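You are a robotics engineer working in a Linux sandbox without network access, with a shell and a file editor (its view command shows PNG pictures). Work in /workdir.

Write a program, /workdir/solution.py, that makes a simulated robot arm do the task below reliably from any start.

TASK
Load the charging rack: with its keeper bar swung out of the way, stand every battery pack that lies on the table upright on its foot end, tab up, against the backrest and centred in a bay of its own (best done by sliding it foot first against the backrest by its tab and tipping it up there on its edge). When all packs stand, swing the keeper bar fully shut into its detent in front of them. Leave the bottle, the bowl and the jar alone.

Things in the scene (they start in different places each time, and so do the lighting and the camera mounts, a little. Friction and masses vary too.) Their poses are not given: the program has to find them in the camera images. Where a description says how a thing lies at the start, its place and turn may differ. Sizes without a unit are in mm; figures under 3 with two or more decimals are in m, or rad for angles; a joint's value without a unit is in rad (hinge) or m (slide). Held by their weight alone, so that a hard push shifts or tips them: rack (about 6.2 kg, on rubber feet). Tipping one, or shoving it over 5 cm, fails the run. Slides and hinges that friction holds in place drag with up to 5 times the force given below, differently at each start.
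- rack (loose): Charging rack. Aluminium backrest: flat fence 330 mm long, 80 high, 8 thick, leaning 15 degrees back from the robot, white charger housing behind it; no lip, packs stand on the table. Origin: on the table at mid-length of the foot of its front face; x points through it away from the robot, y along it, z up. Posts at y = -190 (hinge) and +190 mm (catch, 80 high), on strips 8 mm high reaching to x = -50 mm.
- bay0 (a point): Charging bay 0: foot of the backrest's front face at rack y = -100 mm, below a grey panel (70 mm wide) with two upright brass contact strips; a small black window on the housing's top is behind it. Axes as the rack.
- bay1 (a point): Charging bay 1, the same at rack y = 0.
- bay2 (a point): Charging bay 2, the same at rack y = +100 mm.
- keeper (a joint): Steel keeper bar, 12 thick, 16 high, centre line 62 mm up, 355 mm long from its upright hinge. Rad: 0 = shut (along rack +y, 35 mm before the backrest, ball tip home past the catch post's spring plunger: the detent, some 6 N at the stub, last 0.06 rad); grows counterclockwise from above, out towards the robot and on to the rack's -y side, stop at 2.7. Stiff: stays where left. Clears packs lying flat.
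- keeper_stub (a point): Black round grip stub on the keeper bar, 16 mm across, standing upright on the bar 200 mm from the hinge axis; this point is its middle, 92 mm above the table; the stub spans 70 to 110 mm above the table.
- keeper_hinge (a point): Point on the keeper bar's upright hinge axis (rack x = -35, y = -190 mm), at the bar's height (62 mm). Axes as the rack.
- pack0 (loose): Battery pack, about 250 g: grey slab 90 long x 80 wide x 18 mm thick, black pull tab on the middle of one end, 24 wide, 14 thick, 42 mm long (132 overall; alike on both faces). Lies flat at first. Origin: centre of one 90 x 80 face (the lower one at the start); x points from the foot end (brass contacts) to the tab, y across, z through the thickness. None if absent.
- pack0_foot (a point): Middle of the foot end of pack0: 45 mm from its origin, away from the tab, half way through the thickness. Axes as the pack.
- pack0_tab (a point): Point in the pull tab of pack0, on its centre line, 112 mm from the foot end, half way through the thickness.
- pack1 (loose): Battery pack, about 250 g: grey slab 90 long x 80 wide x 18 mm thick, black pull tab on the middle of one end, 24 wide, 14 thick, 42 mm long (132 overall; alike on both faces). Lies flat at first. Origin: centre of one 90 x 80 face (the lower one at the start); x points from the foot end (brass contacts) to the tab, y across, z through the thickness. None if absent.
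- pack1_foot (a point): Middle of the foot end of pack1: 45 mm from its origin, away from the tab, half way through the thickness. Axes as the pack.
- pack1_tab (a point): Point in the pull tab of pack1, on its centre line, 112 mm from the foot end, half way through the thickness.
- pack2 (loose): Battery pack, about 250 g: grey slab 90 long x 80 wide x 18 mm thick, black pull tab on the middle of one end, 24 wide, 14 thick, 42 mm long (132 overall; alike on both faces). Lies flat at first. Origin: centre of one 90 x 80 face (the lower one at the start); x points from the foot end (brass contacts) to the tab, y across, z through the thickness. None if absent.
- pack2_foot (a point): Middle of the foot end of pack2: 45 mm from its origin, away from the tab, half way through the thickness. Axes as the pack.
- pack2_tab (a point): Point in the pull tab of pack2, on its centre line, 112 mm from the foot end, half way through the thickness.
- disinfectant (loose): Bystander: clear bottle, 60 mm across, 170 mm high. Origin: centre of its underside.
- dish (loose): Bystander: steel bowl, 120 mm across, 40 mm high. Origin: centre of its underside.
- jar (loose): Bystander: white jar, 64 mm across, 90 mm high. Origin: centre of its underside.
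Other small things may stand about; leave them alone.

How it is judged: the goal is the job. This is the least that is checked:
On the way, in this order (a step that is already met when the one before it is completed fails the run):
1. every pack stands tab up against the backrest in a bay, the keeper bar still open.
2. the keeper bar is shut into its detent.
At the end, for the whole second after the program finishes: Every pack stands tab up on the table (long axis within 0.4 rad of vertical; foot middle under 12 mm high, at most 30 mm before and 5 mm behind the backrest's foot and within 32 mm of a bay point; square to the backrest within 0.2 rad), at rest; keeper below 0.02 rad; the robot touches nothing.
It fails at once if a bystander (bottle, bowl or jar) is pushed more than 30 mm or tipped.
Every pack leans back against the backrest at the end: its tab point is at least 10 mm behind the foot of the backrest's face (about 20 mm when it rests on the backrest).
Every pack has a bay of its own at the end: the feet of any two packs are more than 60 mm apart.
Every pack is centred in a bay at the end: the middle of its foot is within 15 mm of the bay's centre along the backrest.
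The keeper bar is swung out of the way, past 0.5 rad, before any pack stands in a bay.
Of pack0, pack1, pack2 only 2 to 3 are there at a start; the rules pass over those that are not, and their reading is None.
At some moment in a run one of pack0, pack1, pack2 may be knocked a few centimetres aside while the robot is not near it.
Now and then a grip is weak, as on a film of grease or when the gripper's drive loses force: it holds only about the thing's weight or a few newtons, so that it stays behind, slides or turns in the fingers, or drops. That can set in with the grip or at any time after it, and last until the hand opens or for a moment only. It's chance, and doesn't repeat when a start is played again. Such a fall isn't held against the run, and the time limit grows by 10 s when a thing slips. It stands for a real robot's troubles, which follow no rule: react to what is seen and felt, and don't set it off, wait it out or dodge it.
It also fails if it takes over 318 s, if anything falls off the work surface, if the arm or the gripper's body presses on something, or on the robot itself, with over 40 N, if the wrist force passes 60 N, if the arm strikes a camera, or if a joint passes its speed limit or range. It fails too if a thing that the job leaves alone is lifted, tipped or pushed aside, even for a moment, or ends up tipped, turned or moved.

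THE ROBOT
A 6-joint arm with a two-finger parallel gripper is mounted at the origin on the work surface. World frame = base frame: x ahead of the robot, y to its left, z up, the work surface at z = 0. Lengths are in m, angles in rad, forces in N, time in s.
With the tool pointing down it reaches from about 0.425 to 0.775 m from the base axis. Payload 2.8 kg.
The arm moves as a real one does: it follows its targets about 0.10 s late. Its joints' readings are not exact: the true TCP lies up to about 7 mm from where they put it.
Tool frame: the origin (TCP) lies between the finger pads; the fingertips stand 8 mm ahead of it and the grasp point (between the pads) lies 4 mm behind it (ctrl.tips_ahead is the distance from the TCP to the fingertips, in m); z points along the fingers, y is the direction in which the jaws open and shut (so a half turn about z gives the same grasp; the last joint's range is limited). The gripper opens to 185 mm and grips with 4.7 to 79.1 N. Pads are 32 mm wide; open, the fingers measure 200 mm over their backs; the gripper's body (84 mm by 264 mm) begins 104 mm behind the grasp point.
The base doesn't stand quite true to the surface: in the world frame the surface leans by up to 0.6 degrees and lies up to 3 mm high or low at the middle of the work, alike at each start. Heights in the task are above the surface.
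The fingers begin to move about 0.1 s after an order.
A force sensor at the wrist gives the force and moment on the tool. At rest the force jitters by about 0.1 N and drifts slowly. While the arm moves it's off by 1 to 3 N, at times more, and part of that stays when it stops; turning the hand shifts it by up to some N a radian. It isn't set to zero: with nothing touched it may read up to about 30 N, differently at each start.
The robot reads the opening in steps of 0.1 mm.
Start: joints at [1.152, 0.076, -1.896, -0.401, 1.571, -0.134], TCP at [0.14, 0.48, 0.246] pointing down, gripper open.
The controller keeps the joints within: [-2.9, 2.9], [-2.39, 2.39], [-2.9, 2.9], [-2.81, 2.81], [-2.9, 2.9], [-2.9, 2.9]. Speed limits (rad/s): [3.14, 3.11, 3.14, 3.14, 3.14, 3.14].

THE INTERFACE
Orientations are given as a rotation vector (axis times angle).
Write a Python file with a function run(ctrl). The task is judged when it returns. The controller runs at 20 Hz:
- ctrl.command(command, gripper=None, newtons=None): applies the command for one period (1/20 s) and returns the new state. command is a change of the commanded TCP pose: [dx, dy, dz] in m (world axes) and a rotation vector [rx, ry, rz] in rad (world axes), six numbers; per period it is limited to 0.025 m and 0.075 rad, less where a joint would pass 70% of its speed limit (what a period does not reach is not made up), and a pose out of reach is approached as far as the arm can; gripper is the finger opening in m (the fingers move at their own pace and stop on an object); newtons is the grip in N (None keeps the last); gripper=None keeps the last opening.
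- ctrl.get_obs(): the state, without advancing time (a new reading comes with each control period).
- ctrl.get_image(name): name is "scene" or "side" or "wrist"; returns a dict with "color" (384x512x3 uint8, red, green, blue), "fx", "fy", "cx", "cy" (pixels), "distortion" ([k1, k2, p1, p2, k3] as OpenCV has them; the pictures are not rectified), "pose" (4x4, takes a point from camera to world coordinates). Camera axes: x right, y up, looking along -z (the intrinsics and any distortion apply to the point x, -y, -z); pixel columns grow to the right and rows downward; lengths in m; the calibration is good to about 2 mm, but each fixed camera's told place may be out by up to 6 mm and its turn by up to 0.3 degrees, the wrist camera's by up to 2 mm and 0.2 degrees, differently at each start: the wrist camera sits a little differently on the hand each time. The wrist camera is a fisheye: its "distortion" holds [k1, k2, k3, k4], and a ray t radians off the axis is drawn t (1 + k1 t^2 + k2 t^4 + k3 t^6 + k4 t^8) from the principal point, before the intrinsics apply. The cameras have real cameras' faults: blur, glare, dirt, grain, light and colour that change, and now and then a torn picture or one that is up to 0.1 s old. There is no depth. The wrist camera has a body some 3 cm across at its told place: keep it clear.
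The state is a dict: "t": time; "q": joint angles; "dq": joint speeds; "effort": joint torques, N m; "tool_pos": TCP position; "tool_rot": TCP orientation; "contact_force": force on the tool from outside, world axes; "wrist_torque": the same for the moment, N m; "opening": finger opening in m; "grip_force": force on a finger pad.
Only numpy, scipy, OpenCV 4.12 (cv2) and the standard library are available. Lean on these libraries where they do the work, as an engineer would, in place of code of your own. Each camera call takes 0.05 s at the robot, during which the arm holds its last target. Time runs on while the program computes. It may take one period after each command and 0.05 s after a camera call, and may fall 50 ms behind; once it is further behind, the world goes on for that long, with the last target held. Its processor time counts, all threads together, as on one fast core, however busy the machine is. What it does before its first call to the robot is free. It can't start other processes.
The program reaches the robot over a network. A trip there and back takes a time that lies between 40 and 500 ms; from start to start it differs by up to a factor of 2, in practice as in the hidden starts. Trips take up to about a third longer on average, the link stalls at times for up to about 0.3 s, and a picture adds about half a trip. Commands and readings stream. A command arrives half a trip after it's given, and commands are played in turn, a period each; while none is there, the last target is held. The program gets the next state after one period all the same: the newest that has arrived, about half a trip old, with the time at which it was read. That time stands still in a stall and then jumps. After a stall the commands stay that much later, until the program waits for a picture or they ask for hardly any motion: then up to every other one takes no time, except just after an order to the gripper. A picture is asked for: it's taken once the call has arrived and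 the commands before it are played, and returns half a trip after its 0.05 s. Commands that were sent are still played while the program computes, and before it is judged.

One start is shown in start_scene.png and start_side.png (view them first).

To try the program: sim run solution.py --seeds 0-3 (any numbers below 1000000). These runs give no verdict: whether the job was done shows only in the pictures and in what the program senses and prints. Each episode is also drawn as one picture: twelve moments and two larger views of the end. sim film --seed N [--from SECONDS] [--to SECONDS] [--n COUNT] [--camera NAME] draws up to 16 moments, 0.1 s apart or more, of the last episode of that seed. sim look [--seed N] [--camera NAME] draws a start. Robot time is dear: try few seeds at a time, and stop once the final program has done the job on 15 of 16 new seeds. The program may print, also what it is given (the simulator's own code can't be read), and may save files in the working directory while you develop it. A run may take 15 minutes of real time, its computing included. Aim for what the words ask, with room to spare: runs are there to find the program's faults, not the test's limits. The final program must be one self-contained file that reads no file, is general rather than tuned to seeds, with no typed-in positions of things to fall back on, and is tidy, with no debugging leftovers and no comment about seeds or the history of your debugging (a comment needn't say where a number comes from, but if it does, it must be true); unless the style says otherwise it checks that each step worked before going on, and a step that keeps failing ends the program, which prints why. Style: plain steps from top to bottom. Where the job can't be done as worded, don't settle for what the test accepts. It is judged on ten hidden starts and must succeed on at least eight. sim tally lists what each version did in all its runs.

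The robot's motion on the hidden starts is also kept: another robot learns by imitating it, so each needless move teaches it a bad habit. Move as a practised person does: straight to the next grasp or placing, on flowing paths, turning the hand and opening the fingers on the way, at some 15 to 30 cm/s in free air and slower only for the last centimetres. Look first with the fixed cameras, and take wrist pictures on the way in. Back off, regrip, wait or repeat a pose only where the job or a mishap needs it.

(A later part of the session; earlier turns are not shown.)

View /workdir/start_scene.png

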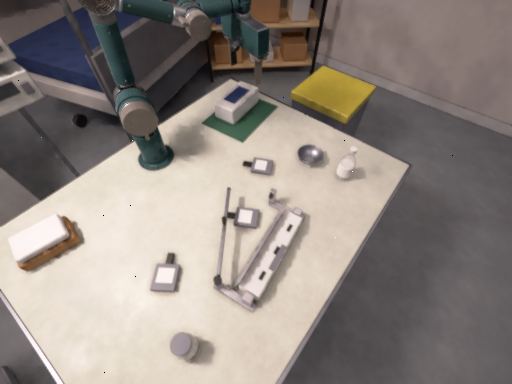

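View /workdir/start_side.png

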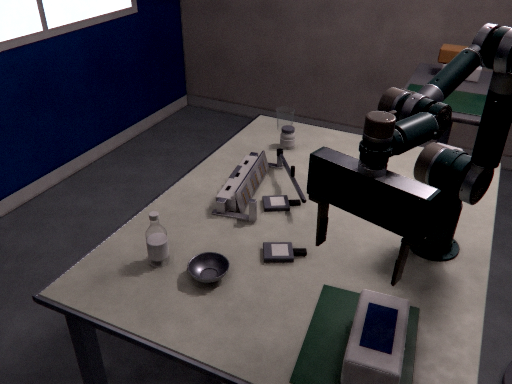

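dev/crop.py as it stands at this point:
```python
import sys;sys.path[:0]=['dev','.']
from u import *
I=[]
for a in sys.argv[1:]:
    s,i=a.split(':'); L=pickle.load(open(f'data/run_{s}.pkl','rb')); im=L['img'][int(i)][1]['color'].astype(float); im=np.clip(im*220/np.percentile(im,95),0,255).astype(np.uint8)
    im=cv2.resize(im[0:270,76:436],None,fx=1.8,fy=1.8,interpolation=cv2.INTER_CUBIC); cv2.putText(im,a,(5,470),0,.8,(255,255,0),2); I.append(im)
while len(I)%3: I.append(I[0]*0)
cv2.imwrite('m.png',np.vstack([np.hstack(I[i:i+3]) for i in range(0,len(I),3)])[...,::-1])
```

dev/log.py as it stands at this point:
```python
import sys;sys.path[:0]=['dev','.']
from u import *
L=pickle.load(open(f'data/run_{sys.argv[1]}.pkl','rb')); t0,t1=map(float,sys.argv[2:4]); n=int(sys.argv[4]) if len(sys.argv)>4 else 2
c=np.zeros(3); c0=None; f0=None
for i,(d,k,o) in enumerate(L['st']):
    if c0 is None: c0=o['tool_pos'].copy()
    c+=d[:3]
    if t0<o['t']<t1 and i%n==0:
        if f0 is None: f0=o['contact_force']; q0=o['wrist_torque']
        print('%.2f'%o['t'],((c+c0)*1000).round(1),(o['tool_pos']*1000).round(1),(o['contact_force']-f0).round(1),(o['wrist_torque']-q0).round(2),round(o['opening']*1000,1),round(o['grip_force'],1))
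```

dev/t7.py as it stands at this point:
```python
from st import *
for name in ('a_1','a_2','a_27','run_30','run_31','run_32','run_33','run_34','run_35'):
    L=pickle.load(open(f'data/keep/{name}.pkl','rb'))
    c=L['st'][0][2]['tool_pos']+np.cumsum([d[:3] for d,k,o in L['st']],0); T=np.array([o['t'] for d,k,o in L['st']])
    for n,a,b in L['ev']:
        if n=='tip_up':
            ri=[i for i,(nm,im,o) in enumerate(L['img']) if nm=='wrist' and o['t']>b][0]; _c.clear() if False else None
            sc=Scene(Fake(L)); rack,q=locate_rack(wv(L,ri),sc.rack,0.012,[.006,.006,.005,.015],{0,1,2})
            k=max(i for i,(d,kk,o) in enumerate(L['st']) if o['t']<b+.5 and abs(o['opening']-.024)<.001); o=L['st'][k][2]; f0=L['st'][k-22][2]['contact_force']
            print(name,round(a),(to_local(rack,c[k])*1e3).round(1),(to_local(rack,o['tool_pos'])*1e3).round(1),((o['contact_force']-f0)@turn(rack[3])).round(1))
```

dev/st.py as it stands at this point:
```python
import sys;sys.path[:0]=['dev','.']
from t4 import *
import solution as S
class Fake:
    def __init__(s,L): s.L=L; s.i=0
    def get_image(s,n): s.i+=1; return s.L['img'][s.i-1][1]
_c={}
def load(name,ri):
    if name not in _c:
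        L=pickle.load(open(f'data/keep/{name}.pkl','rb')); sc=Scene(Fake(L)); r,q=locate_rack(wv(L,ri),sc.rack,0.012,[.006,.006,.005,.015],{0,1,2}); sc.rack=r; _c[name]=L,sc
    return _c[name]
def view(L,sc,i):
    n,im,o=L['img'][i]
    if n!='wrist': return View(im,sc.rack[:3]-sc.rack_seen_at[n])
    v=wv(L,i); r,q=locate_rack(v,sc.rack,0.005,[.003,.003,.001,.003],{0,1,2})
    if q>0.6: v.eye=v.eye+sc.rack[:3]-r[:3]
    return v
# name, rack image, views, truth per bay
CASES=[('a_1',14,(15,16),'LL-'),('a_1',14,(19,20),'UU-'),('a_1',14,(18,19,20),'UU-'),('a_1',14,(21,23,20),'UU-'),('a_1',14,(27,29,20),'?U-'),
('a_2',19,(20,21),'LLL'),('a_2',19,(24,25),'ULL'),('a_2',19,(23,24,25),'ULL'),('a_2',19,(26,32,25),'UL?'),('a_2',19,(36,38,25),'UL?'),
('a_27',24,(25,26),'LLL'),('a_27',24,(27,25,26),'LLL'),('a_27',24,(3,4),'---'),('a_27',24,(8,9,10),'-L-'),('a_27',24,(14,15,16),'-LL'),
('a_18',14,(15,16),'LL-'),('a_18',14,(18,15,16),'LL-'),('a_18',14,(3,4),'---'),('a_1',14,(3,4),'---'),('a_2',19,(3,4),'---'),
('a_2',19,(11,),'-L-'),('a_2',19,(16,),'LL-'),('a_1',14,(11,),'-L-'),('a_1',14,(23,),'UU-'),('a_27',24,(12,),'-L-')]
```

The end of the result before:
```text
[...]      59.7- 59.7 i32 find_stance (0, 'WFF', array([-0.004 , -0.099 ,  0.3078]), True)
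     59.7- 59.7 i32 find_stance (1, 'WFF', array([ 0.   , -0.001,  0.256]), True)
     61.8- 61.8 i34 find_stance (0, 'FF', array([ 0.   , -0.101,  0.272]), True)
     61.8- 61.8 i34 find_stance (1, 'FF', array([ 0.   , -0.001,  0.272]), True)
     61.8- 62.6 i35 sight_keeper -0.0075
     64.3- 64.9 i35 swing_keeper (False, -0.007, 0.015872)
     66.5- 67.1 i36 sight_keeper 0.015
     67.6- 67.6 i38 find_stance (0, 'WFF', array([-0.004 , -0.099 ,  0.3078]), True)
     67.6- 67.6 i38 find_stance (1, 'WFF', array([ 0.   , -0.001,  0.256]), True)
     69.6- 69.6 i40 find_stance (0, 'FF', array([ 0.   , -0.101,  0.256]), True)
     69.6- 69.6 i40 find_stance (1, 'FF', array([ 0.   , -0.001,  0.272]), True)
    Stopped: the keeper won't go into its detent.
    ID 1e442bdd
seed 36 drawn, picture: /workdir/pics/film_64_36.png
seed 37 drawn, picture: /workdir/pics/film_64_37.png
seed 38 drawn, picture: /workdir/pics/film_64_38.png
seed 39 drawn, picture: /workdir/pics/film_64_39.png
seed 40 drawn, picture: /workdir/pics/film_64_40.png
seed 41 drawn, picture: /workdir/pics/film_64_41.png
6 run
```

```bash
cd /workdir && cp data/run_3[6-9].pkl data/run_4[01].pkl data/keep/; python3 dev/crop.py 36:15 36:30 36:35 37:30 37:16 38:9 41:18 41:23 41:30; python3 dev/log.py 36 62 63.4 2 | cut -c1-110; echo; python3 dev/log.py 37 26.6 28.6 2 | cut -c1-110; echo; python3 dev/log.py 38 17.4 19.4 2 | cut -c1-110
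```

View /workdir/m.png

```text
62.08 [674.    2.8  86.3] [674.3   2.5  86.9] [0. 0. 0.] [0. 0. 0.] 30.1 0.0
62.17 [674.    2.8  86.3] [673.8   2.5  86.5] [-20.3   2.3  15.2] [0.51 5.51 0.03] 16.6 11.8
62.26 [673.8   2.8  86.3] [673.4   2.5  86.2] [-21.7   1.6  17.9] [0.42 5.44 0.01] 16.0 12.3
62.38 [670.4   2.7  86.3] [673.4   2.5  86.2] [-21.6   1.6  17.9] [0.36 5.44 0.02] 16.0 12.3
62.48 [659.4   2.3  86.3] [673.4   2.5  86.2] [-21.7   1.6  17.9] [0.37 5.45 0.02] 16.0 12.3
62.55 [641.    0.6  86.3] [673.2   2.5  86. ] [-14.2   1.   17.8] [ 0.23  3.71 -0.01] 15.9 12.2
62.67 [619.6  -3.2  86.3] [670.8   2.4  86.3] [15.1 -3.4 -0.9] [-0.69 -3.1  -0.11] 16.0 12.1
62.77 [640.1  -0.9  86.3] [657.7   2.3  86.4] [ 3.1 -2.  10.3] [-0.69 -0.51 -0.09] 15.9 12.0
62.87 [660.6   1.3  86.3] [640.2   0.8  86.9] [ 3.1 -1.6 11.1] [-0.43 -0.46 -0.07] 15.9 12.0
62.98 [670.8   2.4  86.3] [628.3  -1.1  87.1] [-7.3  2.5  9. ] [0.58 1.18 0.12] 15.9 12.0
63.08 [670.8   2.4  86.3] [644.8   1.2  86.7] [-3.8  8.9  4.3] [2.07 0.99 0.03] 15.9 12.0
63.18 [670.8   2.4  87.8] [665.    2.5  86.1] [-5.9  2.9  7.9] [ 0.62  2.19 -0.05] 15.9 12.1
63.28 [670.9   2.4  95.7] [670.5   1.9  85. ] [-0.1  0.2 -0.1] [ 0.01 -0.06 -0.  ] 23.6 0.0
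63.38 [671.    2.5 111.4] [669.1   2.1  83.9] [-0.3  0.   0.2] [-0.01 -0.    0.02] 40.2 0.0

26.68 [625.2  61.4 100.8] [604.7  58.4  80.9] [0. 0. 0.] [0. 0. 0.] 23.9 9.0
26.77 [636.4  62.1 107.1] [613.   58.3  89.4] [ 0.6  0.4 -0.7] [ 0.02 -0.04  0.01] 23.9 9.0
26.85 [648.4  62.7 111.7] [621.8  58.2  97.9] [ 0.1  0.3 -0.1] [-0.04 -0.   -0.01] 23.9 9.0
26.95 [661.   63.4 114.4] [633.4  58.5 106.7] [ 0.3 -0.2  0.1] [-0.03  0.01 -0.  ] 23.9 9.0
27.07 [673.8  64.1 115.5] [648.2  59.2 113. ] [-1.1  0.1  2.1] [-0.02  0.24 -0.03] 23.9 9.0
27.16 [686.5  64.8 115.5] [658.9  59.8 115.9] [-1.5  0.8  4. ] [-0.01  0.31 -0.01] 23.9 9.0
27.27 [697.9  65.4 115.1] [673.3  60.3 118.3] [-1.6  0.3  6.7] [-0.02  0.48  0.02] 23.9 9.0
27.36 [706.9  65.9 114.4] [685.2  60.9 118.9] [-1.   0.7  6.7] [ 0.04  0.3  -0.  ] 23.9 9.0
27.48 [713.2  66.2 113.6] [698.7  61.7 118.3] [0.2 0.9 5.7] [ 0.15  0.1  -0.01] 23.9 9.0
27.57 [717.   66.4 112.5] [708.2  62.2 117.9] [-0.7  0.8  7.4] [ 0.12  0.15 -0.01] 23.9 9.0
27.68 [718.9  66.5 110.8] [714.8  62.5 117.4] [0.5 1.2 8. ] [ 0.16  0.06 -0.01] 23.9 9.0
27.77 [719.5  66.5 108.9] [718.7  62.7 116.9] [0.3 1.1 9.1] [ 0.16  0.01 -0.01] 23.9 9.0
27.88 [719.5  66.5 107.8] [722.   62.9 116.2] [ 1.8  1.2 14.1] [ 0.24 -0.27 -0.02] 23.9 9.0
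27.98 [719.5  66.5 107.5] [722.7  62.9 115.2] [ 2.1  1.4 15.2] [ 0.24 -0.35  0.01] 23.9 9.0
28.07 [719.5  66.5 107.5] [722.4  62.9 113.9] [ 1.2  1.2 14.3] [ 0.21 -0.29 -0.  ] 23.9 9.0
28.18 [719.5  66.5 107.5] [722.7  62.9 113.8] [ 1.   1.1 14.7] [ 0.18 -0.24  0.  ] 23.9 9.0
28.27 [719.5  66.5 107.5] [722.7  62.9 113.8] [ 1.   1.1 14.5] [ 0.21 -0.22 -0.01] 23.9 9.0

17.46 [566.6  82.  108.9] [529.2  81.9  73.3] [0. 0. 0.] [0. 0. 0.] 23.9 9.0
17.56 [578.4  82.4 114.1] [534.9  81.8  81.3] [ 1.1 -0.6  0.6] [-0.05  0.11 -0.03] 23.9 9.0
17.67 [590.8  82.8 117.5] [546.1  82.   93.2] [ 0.7 -0.3  1.1] [-0.06  0.07 -0.03] 23.9 9.0
17.68 [603.5  83.3 119.1] [547.8  82.1  94.8] [0.7 0.2 0.6] [-0.04  0.08 -0.03] 23.9 9.0
17.68 [616.4  83.7 119.5] [547.8  82.1  94.8] [0.7 0.2 0.6] [-0.04  0.08 -0.03] 23.9 9.0
17.94 [628.4  84.1 119.1] [577.2  82.9 115.4] [ 0.9 -0.7  1. ] [-0.05  0.16 -0.03] 23.9 9.0
18.06 [638.4  84.4 118.5] [591.5  83.3 119.2] [ 0.3 -0.6  0.7] [-0.06  0.16 -0.03] 23.9 9.0
18.16 [645.6  84.7 117.8] [604.4  83.7 120.7] [0.8 0.1 1.7] [-0.02  0.09 -0.05] 23.9 9.0
18.25 [650.3  84.9 116.9] [616.   84.  120.9] [ 0.6 -0.3  1. ] [-0.03  0.2  -0.04] 23.9 9.0
18.35 [652.9  84.9 115.4] [627.9  84.3 120.4] [ 0.9 -0.2  0.9] [-0.05  0.18 -0.04] 23.9 9.0
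18.46 [653.9  85.  113.4] [638.5  84.6 119.6] [ 0.3 -0.1  0.5] [-0.03  0.19 -0.05] 23.9 9.0
18.56 [654.  85. 112.] [645.6  84.8 118.8] [ 1.1 -0.4  0.9] [-0.04  0.21 -0.03] 23.9 9.0
18.66 [654.   85.  111.4] [650.8  85.  118.1] [0.3 0.5 3.7] [ 0.1   0.2  -0.04] 23.9 9.0
18.76 [654.   85.  111.4] [654.1  85.1 117.6] [ 1.7  1.3 12. ] [ 0.3  -0.03 -0.05] 23.9 9.0
18.85 [654.   85.  111.4] [655.3  85.1 117. ] [ 2.1  1.5 15.5] [ 0.36 -0.19 -0.05] 23.9 9.0
18.96 [654.   85.  111.4] [655.9  85.1 116.1] [ 2.3  1.8 15.6] [ 0.38 -0.19 -0.05] 23.9 9.0
```

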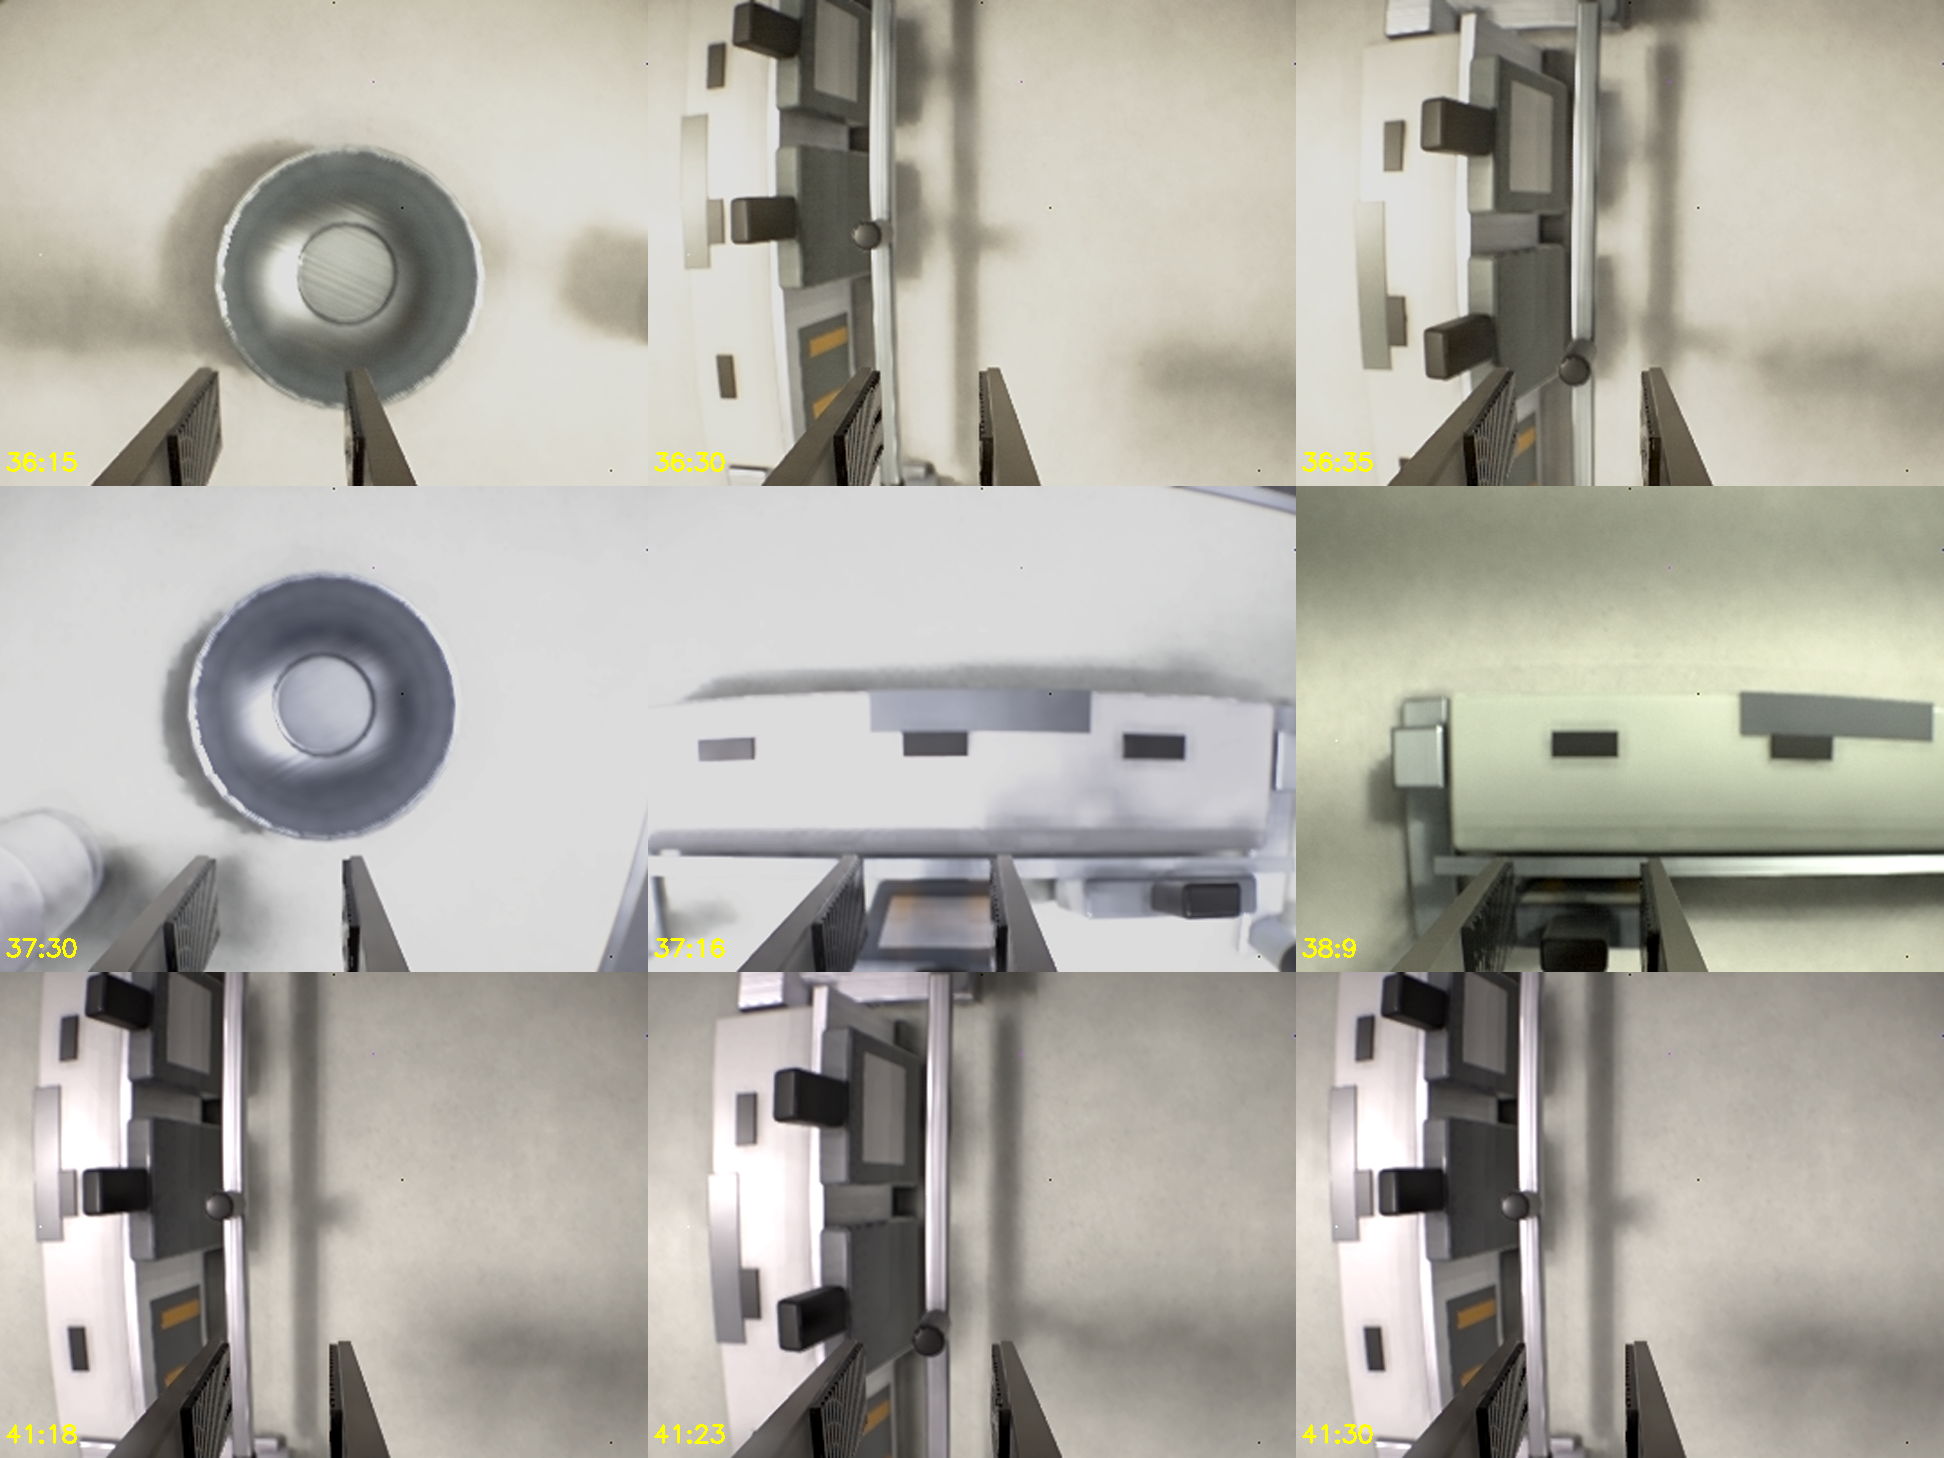

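```bash
cd /workdir && sed -i "s/for name in (.*):/for name in ('run_36','run_37','run_38','run_39','run_40','run_41'):/" dev/t7.py && python3 dev/t7.py; sim film --seed 38 --from 18.0 --to 19.5 --n 16 --camera wrist;  sim film --seed 38 --from 37.9 --to 39.4 --n 16 --camera wrist
```

```text
run_36 15 [ 23.7   0.2 116.6] [ 25.7   0.4 121.7] [ 1.8  1.2 15.1]
run_36 25 [ 24.3 -99.5 116.3] [ 25.2 -99.3 120.7] [ 1.8  0.5 12.3]
run_37 15 [  23.8 -101.1  117.3] [  25.9 -102.6  122.8] [ 2.1 -0.6 15. ]
run_37 25 [ 24.    0.  114.4] [ 26.9  -3.8 120.7] [ 2.5  0.2 10.5]
run_38 16 [ 23.4  99.9 116.1] [ 25.5 100.  120.7] [ 1.1  1.8 15.3]
run_38 36 [ 25.7 -99.8 122. ] [ 28.  -99.7 126.8] [ 2.3  1.7 14.8]
run_39 15 [ 23.9  99.9 117. ] [ 25.6 100.5 121.4] [ 1.8  0.9 14.8]
run_39 28 [ 23.9 -99.1 115.8] [ 26.1 -99.  120.1] [ 2.   1.5 15.1]
run_40 14 [ 22.7  -2.  118.5] [ 24.7  -2.2 123.5] [ 1.6 -0.4 14.9]
run_40 25 [ 23.9  98.9 116.5] [ 25.9  99.2 121.7] [ 1.5  1.3 14.7]
run_41 16 [ 23.9  -0.2 115.8] [ 24.9  -0.  119. ] [ 1.5  0.4 11. ]
run_41 28 [  24.6 -100.3  116.7] [  26.4 -100.3  121.4] [ 1.2  0.7 13. ]
picture: /workdir/pics/part_6_38.png
picture: /workdir/pics/part_7_38.png
```

View /workdir/pics/part_6_38.png

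View /workdir/pics/part_7_38.png

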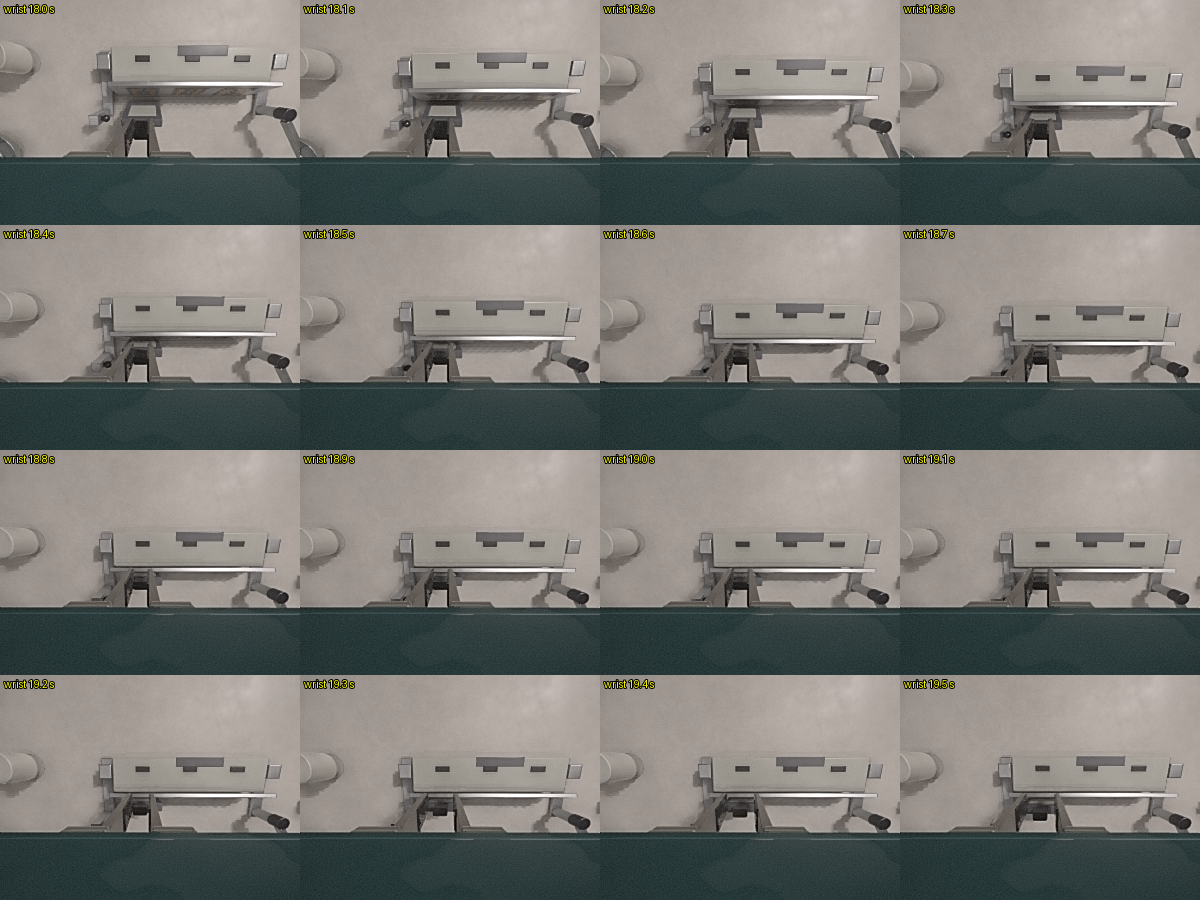

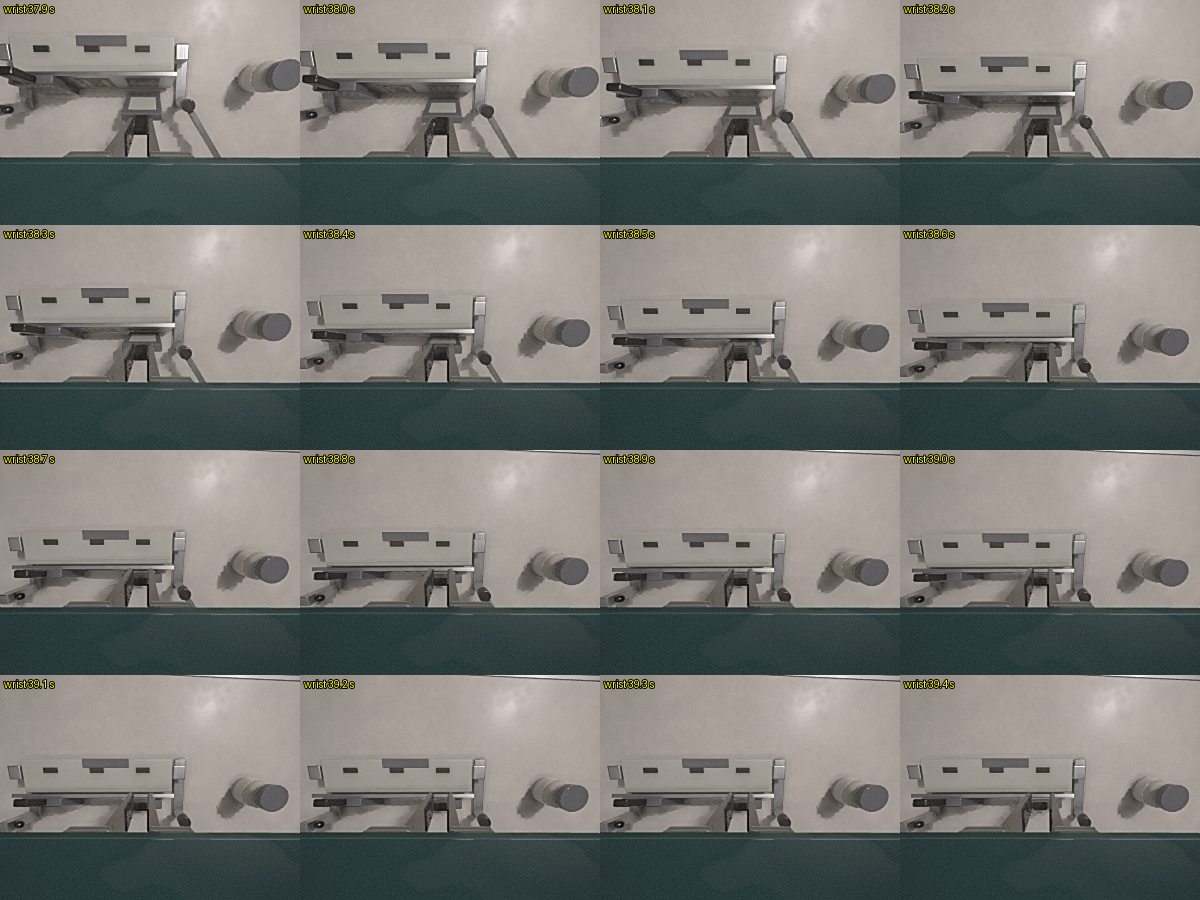

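```bash
cd /workdir && cat > dev/t16.py <<'E'
from st import *
import glob
from concurrent.futures import ProcessPoolExecutor
def one(f):
    L=pickle.load(open(f,'rb'))
    if 'fix' in f:
        d=L if isinstance(L,dict) else L[0]
        L={'img':[('scene',d['scene']),('side',d['side'])]}
    sc=Scene(Fake(L)); out=[]
    pairs=[(0,1)]+([(3,4)] if len(L['img'])>4 else [])
    for pr in pairs:
        V=[View(L['img'][i][1],sc.rack[:3]-sc.rack_seen_at[L['img'][i][0]]) for i in pr]
        for k,v in enumerate(V):
            for p,q in find_lying_packs(v,WORK_AREA,sc.rack[2],5):
                sc.bystanders=[]
                if q>.6 and sc.could_lie_at(p):
                    e=lying_edges(p,v.eye); parts=[v.support(weighted(e,PART==n)) for n in ('slab','tab','label')]
                    dark=v.darkness(to_world(p,TAB_CORE+.009*Z))
                    B=table_grid(((-.03,.031),)*2,.004,0).reshape(-1,3)+pack_point(p,.05)*[1,1,0]+sc.rack[2]*Z
                    bowl=[w.support(bowl_edges(B[:,None],w.eye)).max() for w in V]
                    out.append((f[-10:-4],pr[k],pack_point(p,.05)[:2].round(2),round(q,2),np.round(parts,2),round(float(dark),2),np.round(bowl,2)))
    return out
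fs=sorted(glob.glob('data/fix_*.pkl'))+sorted(glob.glob('data/keep/run_*.pkl'))
with ProcessPoolExecutor(4) as ex: R_=sum(ex.map(one,fs),[])
pickle.dump(R_,open('data/keep/lying.pkl','wb'))
print(len(R_))
for o in sorted(R_,key=lambda o:-o[6].mean())[:30]: print(*o)
print()
for o in sorted(R_,key=lambda o:o[5])[:25]: print(*o)
print()
for o in sorted(R_,key=lambda o:o[4][1])[:25]: print(*o)
E
python3 -c "
import pickle;d=pickle.load(open('data/fix_0.pkl','rb'));print(type(d), list(d.keys()) if isinstance(d,dict) else [type(x) for x in d])"; python3 dev/t16.py
```

```text
<class 'list'> [<class 'tuple'>, <class 'tuple'>, <class 'tuple'>, <class 'tuple'>]
concurrent.futures.process._RemoteTraceback: 
"""
Traceback (most recent call last):
  File "/workdir/dev/t16.py", line 8, in one
    L={'img':[('scene',d['scene']),('side',d['side'])]}
                       ~^^^^^^^^^
TypeError: tuple indices must be integers or slices, not str
"""

The above exception was the direct cause of the following exception:

Traceback (most recent call last):
  File "/workdir/dev/t16.py", line 24, in <module>
    with ProcessPoolExecutor(4) as ex: R_=sum(ex.map(one,fs),[])
                                          ~~~^^^^^^^^^^^^^^^^^^^
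TypeError: tuple indices must be integers or slices, not str
```

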